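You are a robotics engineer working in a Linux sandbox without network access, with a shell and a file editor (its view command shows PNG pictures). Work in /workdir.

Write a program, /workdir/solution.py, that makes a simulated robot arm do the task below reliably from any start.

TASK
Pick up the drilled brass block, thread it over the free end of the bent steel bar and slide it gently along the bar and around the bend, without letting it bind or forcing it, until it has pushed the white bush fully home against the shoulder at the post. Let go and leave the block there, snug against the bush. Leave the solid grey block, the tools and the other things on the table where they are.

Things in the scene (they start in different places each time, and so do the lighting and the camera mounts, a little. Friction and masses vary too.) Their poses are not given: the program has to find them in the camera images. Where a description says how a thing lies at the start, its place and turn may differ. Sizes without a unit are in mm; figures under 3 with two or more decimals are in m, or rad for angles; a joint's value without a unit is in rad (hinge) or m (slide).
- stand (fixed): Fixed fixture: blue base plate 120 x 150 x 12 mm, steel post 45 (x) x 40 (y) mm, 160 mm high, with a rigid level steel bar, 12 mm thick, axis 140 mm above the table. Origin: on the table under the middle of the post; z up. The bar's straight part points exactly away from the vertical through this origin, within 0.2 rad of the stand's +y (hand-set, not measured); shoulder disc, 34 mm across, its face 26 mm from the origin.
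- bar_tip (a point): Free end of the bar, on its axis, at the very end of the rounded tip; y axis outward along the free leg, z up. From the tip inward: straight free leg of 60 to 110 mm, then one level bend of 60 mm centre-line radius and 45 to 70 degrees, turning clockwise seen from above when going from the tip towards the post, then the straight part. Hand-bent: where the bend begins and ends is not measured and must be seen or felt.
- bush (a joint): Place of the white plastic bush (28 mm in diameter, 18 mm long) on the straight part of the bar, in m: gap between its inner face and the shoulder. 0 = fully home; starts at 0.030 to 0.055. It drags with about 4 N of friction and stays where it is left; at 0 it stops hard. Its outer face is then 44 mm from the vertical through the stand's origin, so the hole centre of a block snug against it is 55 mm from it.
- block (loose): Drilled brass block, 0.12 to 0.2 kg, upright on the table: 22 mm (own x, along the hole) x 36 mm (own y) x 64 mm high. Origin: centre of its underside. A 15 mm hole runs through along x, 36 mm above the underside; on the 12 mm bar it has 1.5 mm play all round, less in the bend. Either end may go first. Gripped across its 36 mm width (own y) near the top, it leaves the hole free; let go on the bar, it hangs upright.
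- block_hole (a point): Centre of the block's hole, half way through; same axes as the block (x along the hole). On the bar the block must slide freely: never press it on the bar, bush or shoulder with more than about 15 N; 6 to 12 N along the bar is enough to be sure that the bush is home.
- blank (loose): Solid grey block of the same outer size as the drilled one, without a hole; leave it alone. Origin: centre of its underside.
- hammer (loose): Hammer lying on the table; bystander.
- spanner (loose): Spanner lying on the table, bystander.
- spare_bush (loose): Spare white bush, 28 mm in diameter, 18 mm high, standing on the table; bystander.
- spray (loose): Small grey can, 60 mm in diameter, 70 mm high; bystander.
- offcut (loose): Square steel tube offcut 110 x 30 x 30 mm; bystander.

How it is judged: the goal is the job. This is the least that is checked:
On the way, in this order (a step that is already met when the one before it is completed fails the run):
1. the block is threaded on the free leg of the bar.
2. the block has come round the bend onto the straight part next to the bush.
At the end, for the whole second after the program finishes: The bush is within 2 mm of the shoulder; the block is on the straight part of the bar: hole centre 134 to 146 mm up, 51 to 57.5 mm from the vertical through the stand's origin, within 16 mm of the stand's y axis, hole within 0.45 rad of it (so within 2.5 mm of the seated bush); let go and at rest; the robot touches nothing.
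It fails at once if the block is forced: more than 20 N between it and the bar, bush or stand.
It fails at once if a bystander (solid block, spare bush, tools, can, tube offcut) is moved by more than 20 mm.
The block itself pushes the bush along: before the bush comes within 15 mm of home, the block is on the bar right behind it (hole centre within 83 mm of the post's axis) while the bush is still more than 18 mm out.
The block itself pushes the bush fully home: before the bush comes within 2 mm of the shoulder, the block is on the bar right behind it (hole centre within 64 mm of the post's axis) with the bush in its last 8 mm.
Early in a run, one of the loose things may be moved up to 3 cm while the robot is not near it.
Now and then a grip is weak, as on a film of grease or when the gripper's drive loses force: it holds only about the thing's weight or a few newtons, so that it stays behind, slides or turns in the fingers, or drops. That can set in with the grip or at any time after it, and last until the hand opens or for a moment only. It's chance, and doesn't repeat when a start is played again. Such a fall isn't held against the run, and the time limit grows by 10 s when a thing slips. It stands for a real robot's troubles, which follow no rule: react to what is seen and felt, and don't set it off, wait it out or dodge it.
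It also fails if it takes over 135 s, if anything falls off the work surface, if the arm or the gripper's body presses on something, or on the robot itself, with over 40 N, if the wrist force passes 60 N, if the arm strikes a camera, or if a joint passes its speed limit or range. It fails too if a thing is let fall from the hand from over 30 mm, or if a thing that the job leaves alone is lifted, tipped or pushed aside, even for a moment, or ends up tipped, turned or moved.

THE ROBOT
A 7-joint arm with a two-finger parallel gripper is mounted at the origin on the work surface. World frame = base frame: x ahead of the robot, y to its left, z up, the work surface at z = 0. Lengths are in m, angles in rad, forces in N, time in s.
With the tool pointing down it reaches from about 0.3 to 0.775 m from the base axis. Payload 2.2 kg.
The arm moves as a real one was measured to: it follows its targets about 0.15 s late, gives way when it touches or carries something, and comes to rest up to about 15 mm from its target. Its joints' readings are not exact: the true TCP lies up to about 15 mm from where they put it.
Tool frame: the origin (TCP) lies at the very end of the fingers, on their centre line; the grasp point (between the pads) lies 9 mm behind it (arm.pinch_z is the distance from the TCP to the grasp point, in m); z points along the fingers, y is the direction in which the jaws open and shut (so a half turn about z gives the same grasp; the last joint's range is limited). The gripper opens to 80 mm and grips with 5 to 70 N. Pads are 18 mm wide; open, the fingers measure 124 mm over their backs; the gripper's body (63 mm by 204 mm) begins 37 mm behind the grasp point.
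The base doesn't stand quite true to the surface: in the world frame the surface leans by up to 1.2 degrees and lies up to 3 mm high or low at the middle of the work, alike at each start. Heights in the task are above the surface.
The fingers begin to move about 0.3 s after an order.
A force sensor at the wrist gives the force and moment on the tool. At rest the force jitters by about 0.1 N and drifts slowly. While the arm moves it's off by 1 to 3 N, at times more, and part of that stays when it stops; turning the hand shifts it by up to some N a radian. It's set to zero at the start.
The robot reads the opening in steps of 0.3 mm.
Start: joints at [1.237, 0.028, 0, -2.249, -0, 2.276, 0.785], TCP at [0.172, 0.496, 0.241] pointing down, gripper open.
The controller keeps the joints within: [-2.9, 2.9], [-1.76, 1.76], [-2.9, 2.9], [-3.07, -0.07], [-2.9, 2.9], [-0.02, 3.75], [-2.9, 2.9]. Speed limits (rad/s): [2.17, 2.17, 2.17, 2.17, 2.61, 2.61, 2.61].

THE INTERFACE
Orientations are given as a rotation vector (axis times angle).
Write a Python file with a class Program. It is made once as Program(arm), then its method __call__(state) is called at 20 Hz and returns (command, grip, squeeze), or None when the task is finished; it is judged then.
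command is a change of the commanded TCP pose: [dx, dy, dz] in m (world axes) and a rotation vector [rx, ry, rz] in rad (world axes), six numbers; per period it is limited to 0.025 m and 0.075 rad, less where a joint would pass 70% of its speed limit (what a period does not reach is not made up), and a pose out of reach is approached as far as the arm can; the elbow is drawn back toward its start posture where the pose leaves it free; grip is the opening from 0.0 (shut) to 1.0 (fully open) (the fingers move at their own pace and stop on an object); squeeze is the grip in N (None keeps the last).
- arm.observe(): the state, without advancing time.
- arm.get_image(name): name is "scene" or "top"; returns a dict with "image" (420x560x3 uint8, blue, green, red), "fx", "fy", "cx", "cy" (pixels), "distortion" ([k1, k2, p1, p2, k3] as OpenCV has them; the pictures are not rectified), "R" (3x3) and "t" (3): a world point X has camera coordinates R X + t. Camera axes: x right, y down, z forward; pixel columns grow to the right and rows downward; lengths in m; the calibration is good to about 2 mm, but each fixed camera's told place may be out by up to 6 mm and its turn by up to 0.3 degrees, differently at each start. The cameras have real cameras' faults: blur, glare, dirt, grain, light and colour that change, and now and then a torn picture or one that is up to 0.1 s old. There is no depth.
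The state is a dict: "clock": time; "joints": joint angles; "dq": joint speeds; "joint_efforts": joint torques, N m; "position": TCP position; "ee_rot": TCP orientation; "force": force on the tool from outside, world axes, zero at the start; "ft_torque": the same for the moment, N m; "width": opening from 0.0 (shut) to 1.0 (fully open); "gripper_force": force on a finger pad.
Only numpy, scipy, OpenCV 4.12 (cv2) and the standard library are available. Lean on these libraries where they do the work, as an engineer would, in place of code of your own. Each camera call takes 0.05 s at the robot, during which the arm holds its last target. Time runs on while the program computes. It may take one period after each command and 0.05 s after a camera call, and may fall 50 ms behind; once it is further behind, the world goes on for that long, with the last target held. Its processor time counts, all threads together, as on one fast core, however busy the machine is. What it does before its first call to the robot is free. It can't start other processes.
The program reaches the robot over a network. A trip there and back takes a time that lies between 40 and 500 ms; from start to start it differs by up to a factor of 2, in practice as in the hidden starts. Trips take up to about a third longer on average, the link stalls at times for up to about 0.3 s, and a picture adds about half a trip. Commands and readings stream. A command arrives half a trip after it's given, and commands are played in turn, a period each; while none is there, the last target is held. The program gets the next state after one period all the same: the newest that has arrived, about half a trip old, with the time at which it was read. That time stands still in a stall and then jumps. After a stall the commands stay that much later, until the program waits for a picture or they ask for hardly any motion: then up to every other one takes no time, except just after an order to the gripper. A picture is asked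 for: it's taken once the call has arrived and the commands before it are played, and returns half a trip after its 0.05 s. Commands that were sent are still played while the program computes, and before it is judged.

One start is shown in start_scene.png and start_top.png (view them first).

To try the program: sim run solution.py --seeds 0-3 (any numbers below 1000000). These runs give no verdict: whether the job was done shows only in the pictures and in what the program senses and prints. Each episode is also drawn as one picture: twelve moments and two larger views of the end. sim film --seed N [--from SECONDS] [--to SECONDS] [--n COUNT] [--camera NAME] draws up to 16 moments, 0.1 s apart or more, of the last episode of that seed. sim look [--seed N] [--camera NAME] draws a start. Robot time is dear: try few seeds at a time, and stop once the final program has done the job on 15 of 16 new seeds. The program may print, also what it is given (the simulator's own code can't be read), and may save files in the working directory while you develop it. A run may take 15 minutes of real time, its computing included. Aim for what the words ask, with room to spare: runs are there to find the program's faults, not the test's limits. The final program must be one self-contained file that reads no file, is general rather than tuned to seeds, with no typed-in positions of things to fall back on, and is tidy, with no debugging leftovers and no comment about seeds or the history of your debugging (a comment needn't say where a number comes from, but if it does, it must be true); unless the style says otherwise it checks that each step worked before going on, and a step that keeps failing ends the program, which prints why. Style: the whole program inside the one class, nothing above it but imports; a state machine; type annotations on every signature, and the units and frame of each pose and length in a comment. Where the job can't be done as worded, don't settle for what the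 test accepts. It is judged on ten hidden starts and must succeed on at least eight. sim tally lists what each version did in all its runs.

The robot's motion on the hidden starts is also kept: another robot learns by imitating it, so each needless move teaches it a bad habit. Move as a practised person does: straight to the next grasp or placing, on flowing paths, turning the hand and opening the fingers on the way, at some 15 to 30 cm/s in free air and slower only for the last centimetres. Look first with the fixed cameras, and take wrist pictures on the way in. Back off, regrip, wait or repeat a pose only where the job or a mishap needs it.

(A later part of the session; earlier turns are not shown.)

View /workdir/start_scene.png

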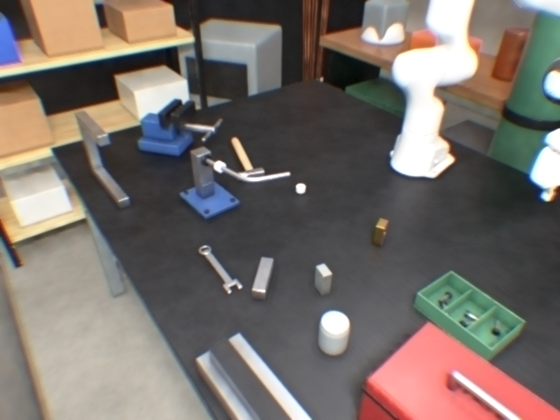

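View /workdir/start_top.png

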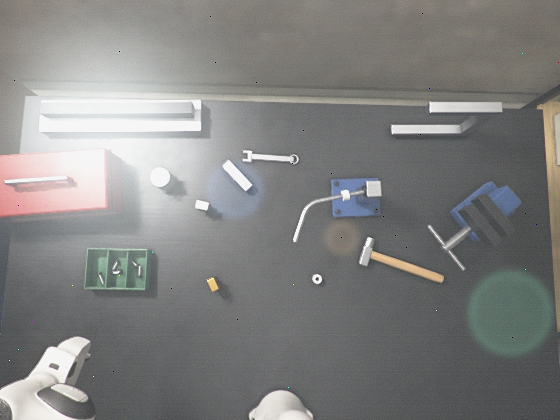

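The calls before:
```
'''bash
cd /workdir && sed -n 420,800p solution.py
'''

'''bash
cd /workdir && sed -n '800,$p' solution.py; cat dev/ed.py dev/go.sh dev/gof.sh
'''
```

```text
    def _wait(self, seconds: float) -> Steps:
        for _ in range(round(seconds / self.PERIOD)):
            self._learn_trim()
            yield

    def _settle(self) -> Steps:
        """Waits, trimming the target, until the TCP rests at the goal."""
        for _ in range(80):
            if np.linalg.norm(self.tcp - self.goal) < 0.002 and self.tcp_speed < 0.01:
                break
            self._learn_trim()
            yield

    def _close(self, width: float) -> Steps:
        """Closes the fingers once the hand has arrived; True if they hold something `width` (m) wide."""
        for _ in range(40):
            if np.linalg.norm(self.tcp - self.goal) < 0.008:
                break
            if self._bumped():
                self.goal = self.tcp
                return False
            self._learn_trim()
            yield
        self.gap = 0.0
        widths = deque([np.inf], maxlen=4)
        for _ in range(60):
            if self.pad_force < 1:
                self._learn_trim()
            yield
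            if self.fresh:
                widths.append(self.width)
            if self.width < width + 0.010 and np.ptp(widths) < 0.0005:
                break
        return abs(self.width - width) < 0.0025

    def _open(self, width: float) -> Steps:
        """Opens the fingers until they are clear of something `width` (m) wide."""
        self.gap = width + self.OPEN - self.BLOCK[1]
        for _ in range(60):
            if self.width > width + 0.006:
                break
            yield

    def _put_down(self, depth: float, width: float) -> Steps:
        """Lowers a block gripped across `width` (m) by `depth` (m), or until it stands on the table, and lets go."""
        if depth > 0.01:
            yield from self._settle()
        self._zero_wrist()
        for _ in range(int(depth / 0.001)):
            if self._wrench()[2] > 3.0:
                self.goal = np.r_[self.goal[:2], self.tcp[2]]
                break
            self.goal = self.goal - 0.001 * self.up
            yield
        yield from self._open(width)

    def _let_go(self) -> Steps:
        """Takes the push off, opens the fingers and lifts the hand clear of the bar."""
        self.s, self.speed = min(self._place(), self.s + 0.012), 0.0
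        self.goal, self.goal_turn = self._pose_on_bar(self.s)
        yield from self._open(self.BLOCK[1])
        yield from self._move([self.goal + 0.09 * self.up], self.goal_turn, 0.2)

    def _feed(self, speed: float, push: float, feel: bool = True) -> None:
        """One period along the bar at up to `speed` (m/s) and `push` (N), yielding to side force and twist if `feel`."""
        place = self._place()
        outward = self._outward(place)
        force, moment = np.split(self._wrench() * feel, 2)
        resistance = force @ outward
        side_force = force - resistance * outward
        side_force *= max(0.0, 1 - 0.7 / (np.linalg.norm(side_force) + 1e-9))
        lever = self.turn.apply(self.hole + [0, 0, self.WRIST_TO_TCP])  # world, m: wrist to hole
        twist = (moment - np.cross(lever, force)) @ self.up
        twist -= np.clip(twist, -0.06, 0.06)
        if self.fresh:
            self.felt_shift = self.felt_shift + self.PERIOD * 0.0006 * np.clip(side_force, -6, 6)
            self.felt_turn += self.PERIOD * 0.12 * np.clip(twist, -0.4, 0.4)
        self._learn_trim(outward, np.r_[0.0006 * side_force, 0.06 * twist * self.up])

        # The target may lead the hole by the distance covered in the delay, plus what the push needs.
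        lead = speed * (self.delay + 5) * self.PERIOD + 0.005 + max(resistance, 0.0) / 900
        wanted = speed * min(np.clip((push - resistance) / 2.5, -1, 1), np.clip((lead - place + self.s) / 0.003, 0, 1))
        self.speed = min(wanted, self.speed + 0.002)
        self.s -= self.speed * self.PERIOD
        self.goal, self.goal_turn = self._pose_on_bar(self.s)

    # ---------------------------------------------------------------- arm

    def _kinematics(self, joints: np.ndarray) -> tuple:
        """TCP position (world, m), rotation and Jacobian, and the joints' origins (world, m), for joint angles (rad)."""
        frame, axes, origins = np.eye(4), [], []
        for (a, d, alpha), angle in zip(self.LINKS, joints):
            ca, sa, c, s = np.cos(alpha), np.sin(alpha), np.cos(angle), np.sin(angle)
            frame = frame @ [[c, -s, 0, a], [s * ca, c * ca, -sa, -d * sa], [s * sa, c * sa, ca, d * ca], [0, 0, 0, 1]]
            axes.append(frame[:3, 2])
            origins.append(frame[:3, 3])
        tcp = origins[-1] + self.WRIST_TO_TCP * axes[-1]
        turn = Rotation.from_matrix(frame[:3, :3]) * Rotation.from_rotvec([0, 0, -np.pi / 4])
        return tcp, turn, np.vstack([np.cross(axes, tcp - origins).T, np.transpose(axes)]), np.array(origins)

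    def _read(self, state: dict) -> None:
        """Takes in a reading, with the TCP pose (world, m) corrected by the calibration."""
        self.fresh = not self.wrenches or state["clock"] > self.clock
        self.clock, self.joints = state["clock"], state["joints"] + self.JOINT_ZERO
        tcp, self.turn, self.jacobian, _ = self._kinematics(self.joints)
        self.tcp = tcp + self.hand_shift
        self.read_error = self.tcp - state["position"]  # world, m
        self.read_turn_error = self.turn * Rotation.from_rotvec(state["ee_rot"]).inv()
        self.tcp_speed = np.linalg.norm(self.jacobian[:3] @ state["dq"])  # m/s
        self.width, self.pad_force = state["width"] * self.FULL_GAP, state["gripper_force"]
        if self.pad_force > self.SQUEEZE / 2:
            self.firm_at = self.clock
        if self.fresh:
            self.wrenches.append(np.r_[state["force"], state["ft_torque"]])
            self.track.append(self.tcp)

    def _servo(self) -> np.ndarray:
        """The command (world, m and rad) that brings the TCP to the goal in spite of the joints' friction."""
        self.trail.append((self.goal, self.goal_turn, self.trim))
        aimed, aimed_turn = self.goal + self.trim[:3], Rotation.from_rotvec(self.trim[3:]) * self.goal_turn
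        at, at_turn, jacobian, _ = self._kinematics(self.sent_joints)
        to_joints = np.linalg.pinv(jacobian)
        drift = self.joints - self.sent_joints
        self.sent_joints = (self.sent_joints + 0.1 * (drift - to_joints @ jacobian @ drift)
                            + to_joints @ np.r_[self.sent - at, (self.sent_turn * at_turn.inv()).as_rotvec()])
        motion = to_joints @ np.r_[aimed - self.aimed, (aimed_turn * self.aimed_turn.inv()).as_rotvec()]
        self.aimed, self.aimed_turn = aimed, aimed_turn
        self.lean = np.clip(self.lean + motion / 0.0015, -1, 1)

        flange = self.jacobian.copy()
        flange[:3] += np.cross(flange[3:].T, self.turn.apply([0, 0, -self.FLANGE_TO_TCP])).T
        stiffness = np.diag(self.JOINT_STIFFNESS) + flange.T @ np.diag(self.FLANGE_STIFFNESS) @ flange
        extra = self.jacobian @ np.linalg.solve(stiffness, self.JOINT_FRICTION * self.lean)
        target = aimed + extra[:3] - self.read_error
        target_turn = self.read_turn_error.inv() * Rotation.from_rotvec(extra[3:]) * aimed_turn

        step = np.r_[target - self.sent, (target_turn * self.sent_turn.inv()).as_rotvec()]
        step /= max(1.0, np.linalg.norm(step[:3]) / 0.022, np.linalg.norm(step[3:]) / 0.07,
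                    np.max(np.abs(to_joints @ step) / (0.55 * self.JOINT_SPEED * self.PERIOD)))
        self.sent, self.sent_turn = self.sent + step[:3], Rotation.from_rotvec(step[3:]) * self.sent_turn
        return step

    def _learn_trim(self, along: Optional[np.ndarray] = None, give: Optional[np.ndarray] = None) -> None:
        """Trims the target by how far the TCP is off its recent path.

        On the bar, errors in the direction `along` (world) are left alone and `give` (world, m and rad) is allowed.
        """
        if not self.fresh or self.tcp_speed > 0.05 or not self.trail:
            return
        recent = list(self.trail)[-self.delay - 8:]
        goal, goal_turn, _ = min(recent, key=lambda past: np.linalg.norm(past[0] - self.tcp))
        error = np.r_[self.tcp - goal, (self.turn * goal_turn.inv()).as_rotvec()]
        change = self.trail[-min(self.delay, len(self.trail))][2] - error - self.trim
        if along is not None:
            change += give
            change[:3] -= (change[:3] @ along) * along
        limit = np.repeat([0.08, 0.3], 3)
        self.trim = np.clip(self.trim + 0.12 * change, -limit, limit)

    def _zero_wrist(self) -> None:
        self.tare = np.mean(list(self.wrenches)[-3:], axis=0)

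    def _wrench(self) -> np.ndarray:
        """Force (N) and moment (N m) from what is touched, in world axes."""
        return np.mean(list(self.wrenches)[-2:], axis=0) - self.tare

    def _bumped(self) -> bool:
        return np.linalg.norm(self._wrench()[:3]) > 6.0

    def _lost(self, width: float = BLOCK[1]) -> bool:
        """Whether the fingers no longer stand `width` (m) apart."""
        return abs(self.width - width) > 0.004

    def _weak(self, seconds: float = 0.0) -> bool:
        """Whether the pads have pressed only feebly for more than `seconds`."""
        return self.clock - self.firm_at > seconds

    def _progress(self) -> float:
        """How far (m) the TCP has moved over the latest readings."""
        return np.linalg.norm(self.track[-1] - self.track[0])

    def _yaw(self) -> float:
        """Heading (rad, world) of the goal's tool x axis, unwrapped about the middle of the last joint's range."""
        x, y, _ = self.goal_turn.apply([1, 0, 0])
        return (np.arctan2(y, x) - 1.0 + np.pi) % (2 * np.pi) + 1.0 - np.pi

    @staticmethod
    def _nearest_yaw(yaw: float, near: float) -> float:
        """`yaw` (rad) give or take half turns, closest to `near`."""
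        return near + (yaw - near + np.pi / 2) % np.pi - np.pi / 2

    def _grasp_turn(self) -> Rotation:
        """The handier of the two hand rotations (world) that grip the standing block across its width."""
        return self._hand_down(self._nearest_yaw(self.block[2], np.clip(self._yaw(), -0.4, 1.4)))

    def _hand_down(self, yaw: float) -> Rotation:
        """Hand square to the surface, with tool x at the heading `yaw` (rad, world)."""
        return self.level * Rotation.from_euler("xz", [np.pi, yaw])

    # ---------------------------------------------------------------- planning round a stray block

    def _crowding(self, tcp: np.ndarray, turn: Rotation, clutter: Optional[np.ndarray] = None) -> float:
        """How badly (0: not at all) a TCP pose (world, m) is out of reach or crowds the bar, the post and the clutter."""
        joints = self.start_joints + np.r_[np.arctan2(tcp[1], tcp[0]) - self.start_joints[0], np.zeros(6)]
        for _ in range(14):
            at, at_turn, jacobian, origins = self._kinematics(joints)
            error = np.r_[tcp - at, (turn * at_turn.inv()).as_rotvec()]
            step = jacobian.T @ np.linalg.solve(jacobian @ jacobian.T + 1e-3 * np.eye(6), error)
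            joints = joints + step / max(1.0, np.abs(step).max() / 0.5)
        if np.linalg.norm(error) > 0.004 or np.any(joints < self.JOINT_RANGE[0] + 0.15) or np.any(joints > self.JOINT_RANGE[1] - 0.15):
            return np.inf

        # Spheres (tool frame: y, z and radius, m) that cover the fingers, the gripper's body and the wrist.
        spheres = np.array([(y, z, 0.012) for y in (-0.035, 0.035) for z in (-0.012, -0.03)]
                           + [(y, z, r) for y in np.linspace(-0.077, 0.077, 7) for z, r in ((-0.068, 0.026), (-0.088, 0.030))]
                           + [(0, z, 0.046) for z in (-0.135, -0.16, -0.19, -0.24)])
        centres = np.vstack([tcp + turn.apply(np.c_[0 * spheres[:, 0], spheres[:, :2]]), origins[5]])
        radii = np.r_[spheres[:, 2], 0.07]
        bar = self._bar_path(self.bar, np.linspace(0, self.bar[5], 50))[0]
        post = np.array([self._above(self.bar, height) for height in np.linspace(0, 0.14, 6)])
        fixed = np.minimum(spatial.distance.cdist(centres, bar).min(1) - 0.006, spatial.distance.cdist(centres, post).min(1) - 0.034)
        crowding = 20 * (radii + 0.010 - fixed).clip(0).max()
        if clutter is None:
            return crowding
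        room = ndimage.map_coordinates(clutter, ((centres[:, :2] - self.MAP_CORNER) / self.MAP_CELL).T, order=1, mode="nearest")
        bottoms = (centres - self._above(centres, 0))[:, 2] - radii
        return crowding + ((radii + 0.008 - room).clip(0) * (1 - bottoms / 0.075).clip(0)).max()

    def _plan_pick(self, centre: np.ndarray, axes: np.ndarray, clutter: np.ndarray) -> Optional[tuple]:
        """TCP pose (world, m and rotation) and jaw gap (m) of the roomiest grip on the block at `centre` (world, m).

        A lying block is best gripped with the hand leaning 45 degrees to its top, so that it can be stood up.
        """
        lying = abs(axes[:, 2] @ self.up) < 0.5
        height = (centre - self._above(centre, 0))[2]
        options = []
        for k, sign, tilt in itertools.product((0, 1), (1, -1), np.radians([0, 22.5, -22.5, 45, -45])):
            jaws = sign * axes[:, k]
            if abs(jaws @ self.up) > 0.5:
                continue
            fingers = Rotation.from_rotvec(tilt * jaws).apply(-self.up)
            turn = Rotation.from_matrix(np.c_[np.cross(jaws, fingers), jaws, fingers])
            lean = -fingers @ axes[:, 2]
            pinch = centre + (0.02 * lean * axes[:, 2] + (0.018 - height).clip(0) * self.up if lying else 0.02 * self.up)
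            grip = pinch + self.arm.pinch_z * fingers
            if lying:
                penalty = 0.0 if lean > 0.6 else 0.004 if lean < -0.6 else 0.008
            else:
                penalty = 0.004 * abs(tilt)
            penalty += 0.0002 * (turn * self.goal_turn.inv()).magnitude()
            back = grip - 0.09 * fingers
            way = (grip, grip - 0.045 * fingers, back, back + 0.04 * self.up, back + 0.08 * self.up, self._above(back, 0.2))
            options.append((penalty + max(self._crowding(tcp, turn, clutter) for tcp in way), grip, turn, self.BLOCK[k]))
        cost, *plan = min(options, key=lambda option: option[0])
        return tuple(plan) if cost < 0.15 else None

    def _plan_place(self, centre: np.ndarray, attitude: Rotation, clutter: np.ndarray) -> tuple:
        """TCP pose (world, m and rotation) that sets the held block on the clearest spot, standing if the grip allows.

        `centre` (m) and `attitude` are the block's, in the tool frame.
        """
        cells = self.MAP_CELLS
        handy = (np.abs(np.linalg.norm(cells, axis=-1) - 0.51) < 0.06) & (cells[..., 1] < 0.3) & (cells[..., 1] > -0.1)
        bar = self._bar_path(self.bar, np.linspace(0, self.bar[5], 30))[0][:, :2]
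        spots = cells[handy]
        room = np.minimum(clutter[handy], spatial.distance.cdist(spots, bar).min(1) - 0.08)
        spot = spots[(room.clip(max=0.13) - 0.05 * np.linalg.norm(spots - self.goal[:2], axis=1)).argmax()]

        top = attitude.apply([0, 0, 1])  # tool frame
        upward = -np.sign(top[2]) * top if abs(top[2]) > 0.6 else self.goal_turn.inv().apply(self.up)
        height = np.abs(attitude.inv().apply(upward)) @ self.BLOCK / 2
        righted = Rotation.align_vectors([self.up], [self.goal_turn.apply(upward)])[0] * self.goal_turn
        options = []
        for yaw in np.arange(-5, 7) * np.pi / 6:
            turn = Rotation.from_rotvec(yaw * self.up) * righted
            tcp = self._above(spot, height) - turn.apply(centre)
            lie = turn.apply(top)[:2] @ spot / np.linalg.norm(spot)  # a block left lying should point away from the base
            cost = self._crowding(tcp, turn, clutter) + 0.001 * (turn * self.goal_turn.inv()).magnitude() - 0.004 * lie
            options.append((cost, tcp, turn))
        return min(options, key=lambda option: option[0])[1:]

    # ---------------------------------------------------------------- geometry

    def _above(self, place: np.ndarray, height: float) -> np.ndarray:
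        """World point (m) at the x, y of `place`, `height` (m) above the surface."""
        xy = np.asarray(place)[..., :2]
        return np.concatenate([xy, (self.TABLE[0] + xy @ self.TABLE[1:] + height)[..., None]], axis=-1)

    def _bar_path(self, bar: Any, s: Any) -> tuple:
        """Points (world, m) on the axis of a bar laid out like self.bar, and its outward heading (rad), at s (m)."""
        x, y, heading, straight, bend = bar[:5]
        turned = np.clip((s - straight) / self.BEND_RADIUS, 0, bend)
        leg = np.maximum(s - straight - bend * self.BEND_RADIUS, 0)
        tangent = np.exp(1j * turned)
        flat = np.minimum(s, straight) + 1j * self.BEND_RADIUS * (1 - tangent) + leg * tangent
        flat = x + 1j * y + flat * np.exp(1j * heading)
        return self._above(np.stack([flat.real, flat.imag], -1), self.BAR_HEIGHT), heading + turned

    def _outward(self, s: float) -> np.ndarray:
        """Unit vector (world) along the bar at s (m), towards the tip."""
        heading = self._bar_path(self.bar, s)[1]
        return self.level.apply([np.cos(heading), np.sin(heading), 0])

    def _pose_on_bar(self, s: float) -> tuple:
        """TCP pose (world, m and rotation) that has the hole at s (m), square to the bar under the whole block."""
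        points, headings = self._bar_path(self.bar, s + np.linspace(-0.5, 0.5, 7) * self.BLOCK[0])
        turn = self._hand_down(headings.mean() + self.flip + self.felt_turn)
        return points.mean(0) + self.felt_shift - turn.apply(self.hole), turn

    def _way_to_tip(self, start: np.ndarray) -> list:
        """Bezier control points (world, m) of the TCP from a grip on the table up to the tip, wide enough to miss the bar."""
        end, outward = self._pose_on_bar(self.bar[5] + self.STAND_OFF)[0], self._outward(self.bar[5])
        bar = self._bar_path(self.bar, np.linspace(0, self.bar[5], 40))[0]
        for swing in np.arange(0, 0.16, 0.03):
            way = [start + [0, 0, 0.12], np.r_[start[:2], end[2] + 0.02] + swing * outward, end + (0.06 + swing / 2) * outward, end]
            points = interpolate.BPoly(np.array([start, *way])[:, None], [0, 1])(np.linspace(0.35, 0.88, 20))
            if spatial.distance.cdist(points[:, :2], bar[:, :2]).min() > 0.045:
                break
        return way

    def _place(self) -> float:
        """s (m) of the hole's centre, by the joints."""
        hole = self.tcp + self.turn.apply(self.hole) - self.felt_shift
        s = np.arange(0.02, self.bar[5] + 0.08, 0.00025)
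        return s[np.linalg.norm(self._bar_path(self.bar, s)[0] - hole, axis=1).argmin()]

    def _resistance(self) -> float:
        """Force (N) against the block's travel towards the post."""
        return self._wrench()[:3] @ self._outward(self._place())

    # ---------------------------------------------------------------- pictures

    def _look(self, name: str) -> dict:
        """A picture with its calibration, rid of stuck pixels and tint, as layers of grey, yellow and blue."""
        view = self.arm.get_image(name)
        self._read(self.arm.observe())
        image = view["image"].astype(np.float32)
        ring = np.uint8([[1, 1, 1], [1, 0, 1], [1, 1, 1]])
        stuck = (image > cv2.dilate(image, ring) + 50) | (image < cv2.erode(image, ring) - 50)
        image = np.where(stuck, cv2.medianBlur(image, 3), image)
        middle = image[150:300:2, 150:400:2] + 5
        blue, green, red = cv2.split(image / np.median(middle / middle[..., 1:2], axis=(0, 1)))
        yellow = np.minimum(0.6 * red + 0.4 * green, red + 10) - blue
        burnt_out = (image[..., 2] > 238) & (name == "top")  # such a face keeps its colour only round its rim
        yellow = np.where(burnt_out, cv2.morphologyEx(yellow, cv2.MORPH_CLOSE, np.ones((15, 15))), yellow)
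        view = dict(view, grey=0.15 * blue + 0.55 * green + 0.3 * red, yellow=yellow,
                    brass=np.minimum(yellow, 1.5 * (green - blue) + 60 * burnt_out), blue=(blue - red) / (blue + red + 30))
        return self._shifted(view) if name == "scene" else view

    def _shifted(self, scene: dict) -> dict:
        told = scene.get("told_t", scene["t"])
        return dict(scene, told_t=told, t=told + self.scene_shift)

    @staticmethod
    def _eye(view: dict) -> np.ndarray:
        """The camera's position (world, m)."""
        return -view["R"].T @ view["t"]

    @staticmethod
    def _project(view: dict, points: np.ndarray) -> np.ndarray:
        """Pixels (column, row) of world points (m)."""
        matrix = np.array([[view["fx"], 0, view["cx"]], [0, view["fy"], view["cy"]], [0, 0, 1]])
        camera = points @ view["R"].T + view["t"]
        flat = camera[..., :2] / camera[..., 2:]
        flat = flat * (1 + view["distortion"][0] * (flat ** 2).sum(-1, keepdims=True))
        return flat * matrix.diagonal()[:2] + matrix[:2, 2]

    def _unproject(self, view: dict, pixels: np.ndarray, height: float) -> np.ndarray:
        """World points (m) that lie `height` (m) above the surface and show at `pixels` (column, row)."""
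        matrix = np.array([[view["fx"], 0, view["cx"]], [0, view["fy"], view["cy"]], [0, 0, 1]])
        flat = cv2.undistortPoints(np.array(pixels, float).reshape(-1, 1, 2), matrix, view["distortion"])
        rays, eye = np.c_[flat[:, 0], np.ones(len(flat))] @ view["R"], self._eye(view)
        return eye + ((self._above(eye, height) - eye) @ self.up / (rays @ self.up))[:, None] * rays

    def _sample(self, view: dict, layer: np.ndarray, points: np.ndarray) -> np.ndarray:
        """Values of a picture layer at world points (m)."""
        pixels = self._project(view, points)
        return ndimage.map_coordinates(layer, [pixels[..., 1], pixels[..., 0]], order=1, mode="nearest")

    def _silhouette(self, view: dict, boxes: list, margin: int) -> np.ndarray:
        """Mask of boxes, each (centre (world, m), axes, size (m)), grown by `margin` pixels."""
```

```text
        """Mask of boxes, each (centre (world, m), axes, size (m)), grown by `margin` pixels."""
        mask = np.zeros(view["grey"].shape, np.uint8)
        for centre, axes, size in boxes:
            corners = self._project(view, centre + (self.CUBE * size) @ axes.T)
            cv2.fillConvexPoly(mask, cv2.convexHull(np.int32(np.round(corners))), 1)
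        return cv2.dilate(mask, cv2.getStructuringElement(cv2.MORPH_ELLIPSE, (2 * margin + 1,) * 2)) > 0

    def _bar_mask(self, view: dict, thickness: int) -> np.ndarray:
        """Pixels along the bar, in a band `thickness` pixels wide."""
        line = self._project(view, self._bar_path(self.bar, np.linspace(0, self.bar[5], 30))[0])
        return cv2.polylines(np.zeros(view["grey"].shape, np.uint8), [np.int32(np.round(line))], False, 1, thickness) > 0

    def _hand_mask(self, view: dict) -> np.ndarray:
        """Pixels that the gripper's body and fingers cover."""
        parts = [([0, 0, -0.078], [0.046, 0.204, 0.064])]  # tool frame, m: centre and size
        for side in (-1, 1):
            parts.append(([0, side * (self.width / 2 + 0.006), -0.010], [0.020, 0.012, 0.020]))
            parts.append(([0, side * (self.width / 2 + 0.011), -0.035], [0.020, 0.022, 0.030]))
        axes = self.turn.as_matrix()
        return self._silhouette(view, [(self.tcp + axes @ centre, axes, size) for centre, size in parts], 2)

    def _find_outline(self, view: dict, layer: np.ndarray, centre: np.ndarray, rim: np.ndarray, outward: np.ndarray,
                      span: float) -> tuple:
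        """Moves a level outline by up to `span` (m) to where `layer` is highest inside it against outside.

        `rim` holds its points about `centre` (world, m), `outward` their normals. Gives the new centre and the contrasts.
        """
        layer = cv2.GaussianBlur(layer, (0, 0), 0.7)
        for reach, step, gap in ((span, 0.002, 0.003), (0.002, 0.00025, 0.0015)):
            offsets = np.arange(-reach, reach + step / 2, step)
            centres = centre + np.stack(np.meshgrid(offsets, offsets, [0]), -1).reshape(-1, 1, 3)
            contrast = self._sample(view, layer, centres + rim - gap * outward) - self._sample(view, layer, centres + rim + gap * outward)
            best = (np.sign(contrast) * np.sqrt(np.abs(contrast))).mean(1).argmax()
            centre = centres[best, 0]
        return centre, contrast[best]

    def _see_hand(self) -> bool:
        """Finds the cap on the wrist from above and corrects the hand's position by it."""
        view = self._look("top")
        angles = np.linspace(0, 2 * np.pi, 48, endpoint=False)
        ring = self.turn.apply(np.c_[np.cos(angles), np.sin(angles), 0 * angles])
        expected = self.tcp + self.turn.apply([0, 0, -self.CAP_TO_TCP])  # world, m
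        centre, contrast = self._find_outline(view, -view["grey"], expected, self.CAP_RADIUS * ring, ring, 0.022)
        if np.mean(contrast > 0.2 * max(np.median(contrast), 8)) < 0.8:
            return False
        shift = centre - expected
        self.hand_shift, self.tcp, self.read_error = self.hand_shift + shift, self.tcp + shift, self.read_error + shift
        self.goal, self.aimed = self.goal + shift, self.aimed + shift
        self.trail = deque(((goal + shift, *rest) for goal, *rest in self.trail), self.trail.maxlen)
        return True

    # ---------------------------------------------------------------- seeing the bar

    def _rectangle(self, size: list, heading: float) -> tuple:
        """Rim points (world, m, about its middle) and normals of a level rectangle with size[0] (m) along `heading` (rad)."""
        outward = np.repeat([[1, 0, 0], [0, 1, 0], [-1, 0, 0], [0, -1, 0]], 10, axis=0)
        rim = (outward + np.tile(np.linspace(-0.85, 0.85, 10), 4)[:, None] * outward[:, [1, 0, 2]]) * [*size, 0] / 2
        turn = self.level * Rotation.from_euler("z", heading)
        return turn.apply(rim), turn.apply(outward)

    def _find_post(self, top: dict) -> Optional[np.ndarray]:
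        """World x, y (m) of the post and heading (rad) of the stand's y axis, from the blue plate and the post's top."""
        blue = cv2.GaussianBlur(top["blue"], (0, 0), 1.0)
        patches = []
        for level in (0.05, 0.08, 0.12, 0.17, 0.23):
            mask = cv2.morphologyEx(np.uint8(blue > level), cv2.MORPH_OPEN, np.ones((3, 3)))
            mask = cv2.morphologyEx(mask, cv2.MORPH_CLOSE, np.ones((11, 11)))
            for contour in cv2.findContours(mask, cv2.RETR_EXTERNAL, cv2.CHAIN_APPROX_NONE)[0]:
                if len(contour) > 80:
                    outline = self._unproject(top, cv2.convexHull(contour), 0.012)[:, :2]
                    centre, size, angle = cv2.minAreaRect(np.float32(outline))
                    heading = np.radians(angle + 90 * (size[1] > size[0])) % np.pi
                    if np.hypot(*centre) < 0.82:
                        patches.append((abs(min(size) - 0.120) + abs(max(size) - 0.150), *centre, heading))
        if not patches:
            return None
        plates = []
        for _, x, y, rough in sorted(patches)[:2]:
            for heading in rough + np.array([-0.05, 0, 0.05]):
                centre, contrast = self._find_outline(top, top["blue"], self._above([x, y], 0.012),
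                                                      *self._rectangle([0.150, 0.120], heading), 0.02)
                plates.append((np.sqrt(contrast.clip(0)).mean(), *centre[:2], heading))
        _, x, y, heading = max(plates)
        post = [x, y] - self.POST_BEHIND_PLATE * np.array([np.cos(heading), np.sin(heading)]) + self.POST_HEIGHT * self.up[:2]
        centre, _ = self._find_outline(top, top["grey"], self._above(post, self.POST_HEIGHT),
                                       *self._rectangle([0.040, 0.045], heading), 0.008)
        return np.r_[centre[:2], heading]

    def _strip(self, view: dict, bar: np.ndarray, s: np.ndarray, across: Any, lift: float = 0.0) -> np.ndarray:
        """Brightness at s (m, rows) and `across` (m to the left, columns), `lift` (m) above the bar's axis."""
        points, heading = self._bar_path(bar, s)
        left = np.stack([-np.sin(heading), np.cos(heading), 0 * heading], -1)
        grid = points[:, None] + np.reshape(across, (-1, 1)) * left[:, None] + lift * self.up
        return np.sqrt(self._sample(view, view["grey"], grid) + 5)

    @staticmethod
    def _stripe(profiles: np.ndarray, places: np.ndarray, width: float) -> tuple:
        """Middle (m) and strength of the bright stripe `width` (m) wide in each row sampled at `places` (m)."""
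        slope = ndimage.gaussian_filter1d(profiles, 1.5, axis=1, order=1)
        half = round(width / 2 / (places[1] - places[0]))
        places = places[half:-half]
        score = np.sqrt(slope[:, :-2 * half].clip(0) * (-slope[:, 2 * half:]).clip(0))
        peak = score.max(1, keepdims=True)
        weight = (score - 0.5 * peak).clip(1e-12) * (np.abs(places - places[score.argmax(1), None]) < 0.004)
        return weight @ places / weight.sum(1), peak[:, 0] + 1e-9

    def _bar_middle(self, top: dict, bar: np.ndarray, s: np.ndarray) -> tuple:
        """World x, y (m) of the bar's middle as seen near a guess `bar` at s (m), and how far to trust each, 0.3 to 1."""
        across = np.arange(-0.024, 0.024, 0.0005)
        offset, strength = self._stripe(ndimage.gaussian_filter1d(self._strip(top, bar, s, across), 1.0, axis=0), across, 0.012)
        points, heading = self._bar_path(bar, s)
        return points[:, :2] + offset[:, None] * np.c_[-np.sin(heading), np.cos(heading)], (strength / np.median(strength)).clip(0.3, 1)

    def _bar_end(self, view: dict, bar: np.ndarray, s: np.ndarray) -> float:
        """The s (m), among those given, where the bright bar ends."""
        strip = self._strip(view, bar, s, [-0.013, -0.002, 0, 0.002, 0.013])
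        ridge = strip[:, 1:4].mean(1) - strip[:, [0, 4]].mean(1)
        return s[np.cumsum((ridge / np.median(ridge[:20])).clip(0, 1) - 0.5).argmax()]

    def _find_bar(self, top: dict) -> bool:
        """Fits the bar, the post and the bush in the top picture."""
        post = self._find_post(top)
        if post is None:
            return False
        ridge = cv2.morphologyEx(cv2.GaussianBlur(top["grey"], (0, 0), 0.8), cv2.MORPH_TOPHAT,
                                 cv2.getStructuringElement(cv2.MORPH_ELLIPSE, (9, 9)))
        ridge = cv2.GaussianBlur(np.sqrt(ridge), (0, 0), 1.0)
        grid = np.meshgrid(post[2] + np.linspace(-0.26, 0.26, 27), np.arange(0.10, 0.22, 0.005), np.radians(np.arange(44, 73, 4)))
        heading, straight, bend = (axis.reshape(-1, 1) for axis in grid)
        tip = straight + bend * self.BEND_RADIUS + 0.06
        points = self._bar_path([*post[:2], heading, straight, bend], 0.08 + np.linspace(0, 1, 30) * (tip - 0.08))[0]
        best = self._sample(top, ridge, points).mean(1).argmax()
        bar = np.r_[post[:2], heading[best], straight[best], bend[best], tip[best]]

        def misfit(p: np.ndarray) -> np.ndarray:
            axis, angle = self._bar_path(p, s)
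            aside = ((seen - axis[:, :2]) * np.c_[-np.sin(angle), np.cos(angle)]).sum(1)
            return np.r_[np.arcsinh(trust * aside / 0.0004), (p[:2] - post[:2]) / 0.0005]
        for _ in range(3):
            s = np.arange(0.03, bar[5] - 0.008, 0.002)
            seen, trust = self._bar_middle(top, bar, s)
            bar[:5] = optimize.least_squares(misfit, bar[:5], loss="soft_l1", x_scale=[0.01, 0.01, 0.1, 0.01, 0.1]).x
            bar[5] = self._bar_end(top, bar, bar[3] + bar[4] * self.BEND_RADIUS + np.arange(0.04, 0.12, 0.0005))
        clear = np.mean(np.abs(misfit(bar)) < 2)

        s = np.arange(0.048, 0.108, 0.0005)
        bush = self._strip(top, bar, s, [-0.011, -0.009, 0.009, 0.011], 0.005)
        self.bar, self.bush_touch = bar, self._stripe(bush.mean(1)[None], s, 0.018)[0][0] + 0.009 + self.BLOCK[0] / 2
        leg = bar[5] - bar[3] - bar[4] * self.BEND_RADIUS
        return clear > 0.5 and 0.72 < bar[4] < 1.29 and 0.052 < leg < 0.118

    def _align_scene(self, scene: dict) -> None:
        """Shifts the scene camera so that it sees the bar and the bush where the top camera does."""
        zoom, reach, margin = 4, 9, 10  # the last two in pixels
        lit_side = 0.002 * self.up  # m: lit from above, they look this much higher than they are
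        bush = self.bush_touch - self.BLOCK[0] / 2 - 0.009
        axis = self._bar_path(self.bar, np.r_[bush - 0.003, bush + 0.003, np.linspace(bush, self.bar[5] - 0.006, 30)])[0]
        pixels = self._project(scene, axis + lit_side)
        metres = np.linalg.norm(axis.mean(0) - self._eye(scene)) / scene["fx"]  # m per pixel
        corner = pixels.min(0) - margin
        size = np.int32(zoom * (pixels.max(0) + margin - corner))
        drawn = np.zeros(size[::-1], np.float32)
        for part, thickness in ((pixels[:2], 0.028), (pixels[2:], 0.012)):
            cv2.polylines(drawn, [np.int32(np.round(zoom * (part - corner)))], False, 1, round(zoom * thickness / metres))
        drawn = cv2.GaussianBlur(drawn, (0, 0), 0.7 * zoom) - cv2.GaussianBlur(drawn, (0, 0), 1.8 * zoom)
        seen = cv2.warpAffine(np.sqrt(scene["grey"] + 5), zoom * np.c_[np.eye(2), reach - corner], size + 2 * zoom * reach)
        best = cv2.minMaxLoc(cv2.matchTemplate(seen, drawn, cv2.TM_CCOEFF))[3]
        self.scene_shift = np.r_[(np.array(best) / zoom - reach) * metres, 0]

    # ---------------------------------------------------------------- seeing the block

    def _block_misfit(self, view: dict, pose: tuple, pixels: np.ndarray, blurs: np.ndarray) -> np.ndarray:
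        """What is left at `pixels` of a blurred, flat-shaded block at `pose` (centre (world, m), axes) on a plain ground."""
        centre, axes = pose
        half, towards = axes * self.BLOCK / 2, (self._eye(view) - centre) @ axes
        square = np.array([[1, 1], [-1, 1], [-1, -1], [1, -1]])
        depths = []  # pixels: how far inside each edge of each face that is turned to the camera
        for k in range(3):
            corners = self._project(view, centre + np.sign(towards[k]) * half[:, k] + square @ np.delete(half, k, 1).T)
            edges = np.roll(corners, -1, 0) - corners
            normals = edges[:, ::-1] * [-1, 1] / np.linalg.norm(edges, axis=1, keepdims=True)
            normals *= np.sign((corners.mean(0) - corners[0]) @ normals[0])
            depths.append(pixels @ normals.T - (corners * normals).sum(1))
        left = []
        for layer, weight, blur in (("yellow", 0.2, blurs[0]), ("grey", 0.12, blurs[1])):
            inside = special.ndtr(np.array(depths) / blur)
            faces = (inside[..., :2] + inside[..., 2:] - 1).clip(0).prod(-1).T * (np.abs(towards) > self.BLOCK / 2)
            ground = 1 - faces.sum(1, keepdims=True)
            basis = np.c_[faces, ground, ground * (pixels - pixels.mean(0)) / 10]
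            signal = weight * view[layer][pixels[:, 1], pixels[:, 0]]
            left.append(signal - basis @ np.linalg.solve(basis.T @ basis + 0.02 * np.eye(6), basis.T @ signal))
        return np.concatenate(left)

    def _fit_block(self, view: dict, guesses: list, turning: bool = True) -> tuple:
        """Fits the block on the table from `guesses`, each (world x, y (m) and yaw (rad), index of the upright axis).

        The yaw is kept unless `turning`. Gives the best such pair and the share of the colour pattern that it leaves unexplained.
        """
        hidden = self._hand_mask(view) | self._bar_mask(view, 6)
        window = self._silhouette(view, [(*self._resting(*guess), self.BLOCK) for guess in guesses], 4) & ~hidden
        pixels = np.argwhere(window)[:, ::-1]
        if len(pixels) < 80:
            return *guesses[0], 1.0
        blurs = [2.8, 1.1] if "told_t" in view else [0.9, 0.5]  # pixels: colour and brightness

        def misfit(p: np.ndarray, upright: int) -> np.ndarray:
            left = self._block_misfit(view, self._resting(p[:3], upright), pixels, 0.3 + np.abs(p[3:] - 0.3))
            return left if turning else np.r_[left, 3000 * (p[2] - guesses[0][0][2])]
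        fits = []
        for upright in {guess[1] for guess in guesses}:
            starts = [np.r_[place, blurs] for place, axis in guesses if axis == upright]
            for start in sorted(starts, key=lambda p: np.hypot(1, misfit(p, upright)).sum())[:2]:
                fits.append((optimize.least_squares(misfit, start, args=(upright,), loss="soft_l1", max_nfev=12, ftol=1e-3,
                                                    x_scale=[0.002, 0.002, 0.1, 0.3, 0.3]), upright))
        fit, upright = min(fits, key=lambda pair: np.abs(pair[0].fun[:2 * len(pixels)]).reshape(2, -1).mean(1).prod())
        return fit.x[:3], upright, np.var(fit.fun[:len(pixels)]) / np.var(0.2 * view["yellow"][window])

    def _resting(self, place: np.ndarray, upright: int = 2) -> tuple:
        """Centre (world, m) and axes of the block at x, y (world, m) and yaw (rad), with its axis number `upright` up."""
        axes = (self.level * Rotation.from_euler("z", place[2])).as_matrix()
        return self._above(place, self.BLOCK[upright] / 2), np.roll(axes, upright + 1, axis=1)

    def _brass_spots(self, view: dict, region: np.ndarray) -> list:
        """Pixel centres of the block-sized yellow patches in the mask `region`, yellowest first."""
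        brass = cv2.GaussianBlur(view["brass"], (0, 0), 1.8)
        brass = brass - np.median(brass[region])
        peaks = np.argwhere((brass == cv2.dilate(brass, np.ones((15, 15)))) & region & (brass > 8))
        spots = []
        for row, column in sorted(peaks, key=lambda peak: -brass[tuple(peak)])[:12]:
            _, labels, stats, centres = cv2.connectedComponentsWithStats(np.uint8(brass > 0.5 * brass[row, column]))
            label = labels[row, column]
            if stats[label, 4] > 35 and np.hypot(*stats[label, 2:4]) < 48:
                spots.append(centres[label])
        return spots

    def _see_standing(self, scene: dict, near: np.ndarray) -> Optional[np.ndarray]:
        """Where the scene picture shows the block, if it stands about as `near` says: world x, y (m) and yaw (rad)."""
        reach = 0.05  # m
        region = self._silhouette(scene, [(*self._resting(near), self.BLOCK + [2 * reach, 2 * reach, 0])], 0)
        spots = self._brass_spots(scene, region & ~self._hand_mask(scene))
        if not spots:
            return None
        places = [near] + [np.r_[self._unproject(scene, spots[0], height)[0, :2], near[2]] for height in np.linspace(0.03, 0.065, 6)]
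        place, _, misfit = self._fit_block(scene, [(place, 2) for place in places], turning=False)
        return place if misfit < 0.55 and np.linalg.norm((place - near)[:2]) < reach else None

    def _see_block_again(self) -> bool:
        """Follows the standing block if the scene camera shows that it has moved; False if it is gone."""
        seen = self._see_standing(self._look("scene"), self.block + self.scene_bias)
        if seen is not None and np.linalg.norm(seen - self.scene_bias - self.block) > 0.005:
            self.block = seen - self.scene_bias
        return seen is not None

    def _locate_block(self, top: dict, scene: dict) -> str:
        """Finds the block on the table and names the state that picks it up."""
        rows, columns = np.mgrid[0:top["grey"].shape[0]:4, 0:top["grey"].shape[1]:4]
        x, y, _ = self._unproject(top, np.c_[columns.ravel(), rows.ravel()], 0.04).T
        in_reach = np.uint8((x > 0.2) & (np.abs(np.hypot(x, y) - 0.55) < 0.28)).reshape(rows.shape)
        region = cv2.resize(in_reach, top["grey"].shape[::-1], interpolation=cv2.INTER_NEAREST) > 0
        for spot in self._brass_spots(top, region)[:3]:
            attitudes = (2, 0 if self._shows_hole(top, spot) else 1) if self.may_have_toppled else (2,)
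            guesses = [(np.r_[self._unproject(top, spot, self.BLOCK[upright])[0, :2], yaw], upright)
                       for upright in attitudes for yaw in np.arange(6) * np.pi / 6]
            place, upright, misfit = self._fit_block(top, guesses)
            if misfit < 0.55:
                break
        else:
            return self._trouble("the block is not seen", "find_block")

        self.overview, self.stray = top, self._resting(place, upright)
        if upright != 2:
            self.stray = self.stray[0], self._top_end_up(top if upright == 0 else scene, *self.stray)
            return self._trouble("the block has toppled", "retrieve")
        self.block, seen = place, self._see_standing(scene, place)
        if seen is not None and np.linalg.norm(seen - place) < 0.016:
            self.scene_bias = seen - place
        return "hover"

    @staticmethod
    def _shows_hole(top: dict, spot: np.ndarray) -> bool:
        """Whether the block at the pixel `spot` shows the top camera a dark hole ringed with brass."""
        patch = cv2.getRectSubPix(np.float32(top["grey"]), (17, 17), tuple(map(float, spot)))
        pit = cv2.morphologyEx(patch, cv2.MORPH_BLACKHAT, np.ones((7, 7)))
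        return cv2.blur(pit, (2, 2))[5:12, 5:12].max() > 0.35 * patch.max()

    def _top_end_up(self, view: dict, centre: np.ndarray, axes: np.ndarray) -> np.ndarray:
        """The axes of a lying block, turned so that z points to the end that the hole is nearer to."""
        face = centre + np.sign((self._eye(view) - centre) @ axes[:, 0]) * axes[:, 0] * self.BLOCK[0] / 2
        grey = self._sample(view, view["grey"], face + np.array([[-0.020], [-0.008], [0.008], [0.020]]) * axes[:, 2])
        lower, upper = np.abs(grey[1:3] - grey[[0, 3]].mean())
        return axes if upper > lower else axes * [-1, 1, -1]

    def _map_clutter(self) -> np.ndarray:
        """How far (m) each cell of the table's map is from anything that stands out on it, the block and bar aside."""
        top = self.overview
        grey = cv2.GaussianBlur(top["grey"], (0, 0), 1.0).clip(0, 255)
        things = (grey - cv2.medianBlur(np.uint8(grey), 61) > 25) | (np.abs(cv2.GaussianBlur(top["blue"], (0, 0), 2.0)) > 0.14)
        things = np.uint8(things & ~self._silhouette(top, [(*self.stray, self.BLOCK)], 3))
        things[self._bar_mask(top, 9)] = 0
        things = cv2.morphologyEx(things, cv2.MORPH_OPEN, np.ones((3, 3)))
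        taken = self._sample(top, np.float32(things), self._above(self.MAP_CELLS, 0.04)) > 0.5
        return self.MAP_CELL * ndimage.distance_transform_edt(~taken)

    def _see_hanging(self, scene: dict) -> Optional[float]:
        """s (m) of the block hanging on the bar near the hand's last place, by the colour and brightness at its outline."""
        yellow = np.sqrt(cv2.GaussianBlur(scene["yellow"], (0, 0), 1.0).clip(0) + 3)
        grey = np.sqrt(cv2.GaussianBlur(scene["grey"], (0, 0), 0.6) + 5)
        places = np.arange(max(self.s - 0.02, self.HOME - 0.008), self.s + 0.05, 0.001)
        scores = []
        for point, heading in zip(*self._bar_path(self.bar, places)):
            centre = point + (self.BLOCK[2] / 2 - self.hole_height - self.PLAY) * self.up
            corners = centre + (self.level * Rotation.from_euler("z", heading)).apply(self.CUBE * self.BLOCK)
            hull = cv2.convexHull(np.float32(self._project(scene, corners)))[:, 0]
            edges = np.roll(hull, -1, 0) - hull
            lengths = np.linalg.norm(edges, axis=1)
            rim = hull[:, None] + np.linspace(0.1, 0.9, 6)[:, None] * edges[:, None]
            outward = (edges[:, ::-1] * [1, -1] / lengths[:, None])[:, None]
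            colour, brightness = (ndimage.map_coordinates(layer, (rim - gap * outward).T[::-1], order=1)
                                  - ndimage.map_coordinates(layer, (rim + gap * outward).T[::-1], order=1)
                                  for layer, gap in ((yellow, 2), (grey, 1)))
            contrasts = (np.sign(colour) * np.sqrt(np.abs(colour))).mean(0), np.sqrt(np.abs(brightness.mean(0)))
            scores.append(np.average(contrasts, axis=1, weights=lengths))
        best = np.sum(scores, axis=1).argmax()
        return places[best] if scores[best][0] > 0.85 else None
import re
class Ed:
    def __init__(s): s.t=open('/workdir/solution.py').read()
    def rep(s,a,b):
        assert s.t.count(a)==1,(s.t.count(a),a); s.t=s.t.replace(a,b)
    def fn(s,name,new):
        m=re.search(r'(    @staticmethod\n)?    def '+name+r'\(.*?(?=\n\n    (def |@static|# ---)|\n*\Z)',s.t,re.S); assert m,name
        s.t=s.t[:m.start()]+new.strip('\n')+s.t[m.end():]
    def save(s): open('/workdir/solution.py','w').write(s.t.replace('\n\n\n\n    ','\n\n    '))
# usage: go.sh tag seeds [fault file]
cd /workdir; (cat solution.py; echo "TAG='$1'"; cat dev/tail.py; [ -n "$3" ] && cat $3) > dev/run.py; sim run dev/run.py --seeds $2 | grep -v 'drawn, picture\|printed:' | sed 's/(forces smoothed.*limit)//'
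cd /workdir; (cat solution.py; echo "TAG='$1'; FAULT=$3"; cat dev/tail.py dev/faults.py) > dev/run_$2.py; echo "== $3"; sim run dev/run_$2.py --seeds $2 | grep -v 'drawn, picture\|printed:' | sed 's/(forces smoothed.*limit)//' | cut -c1-170
```

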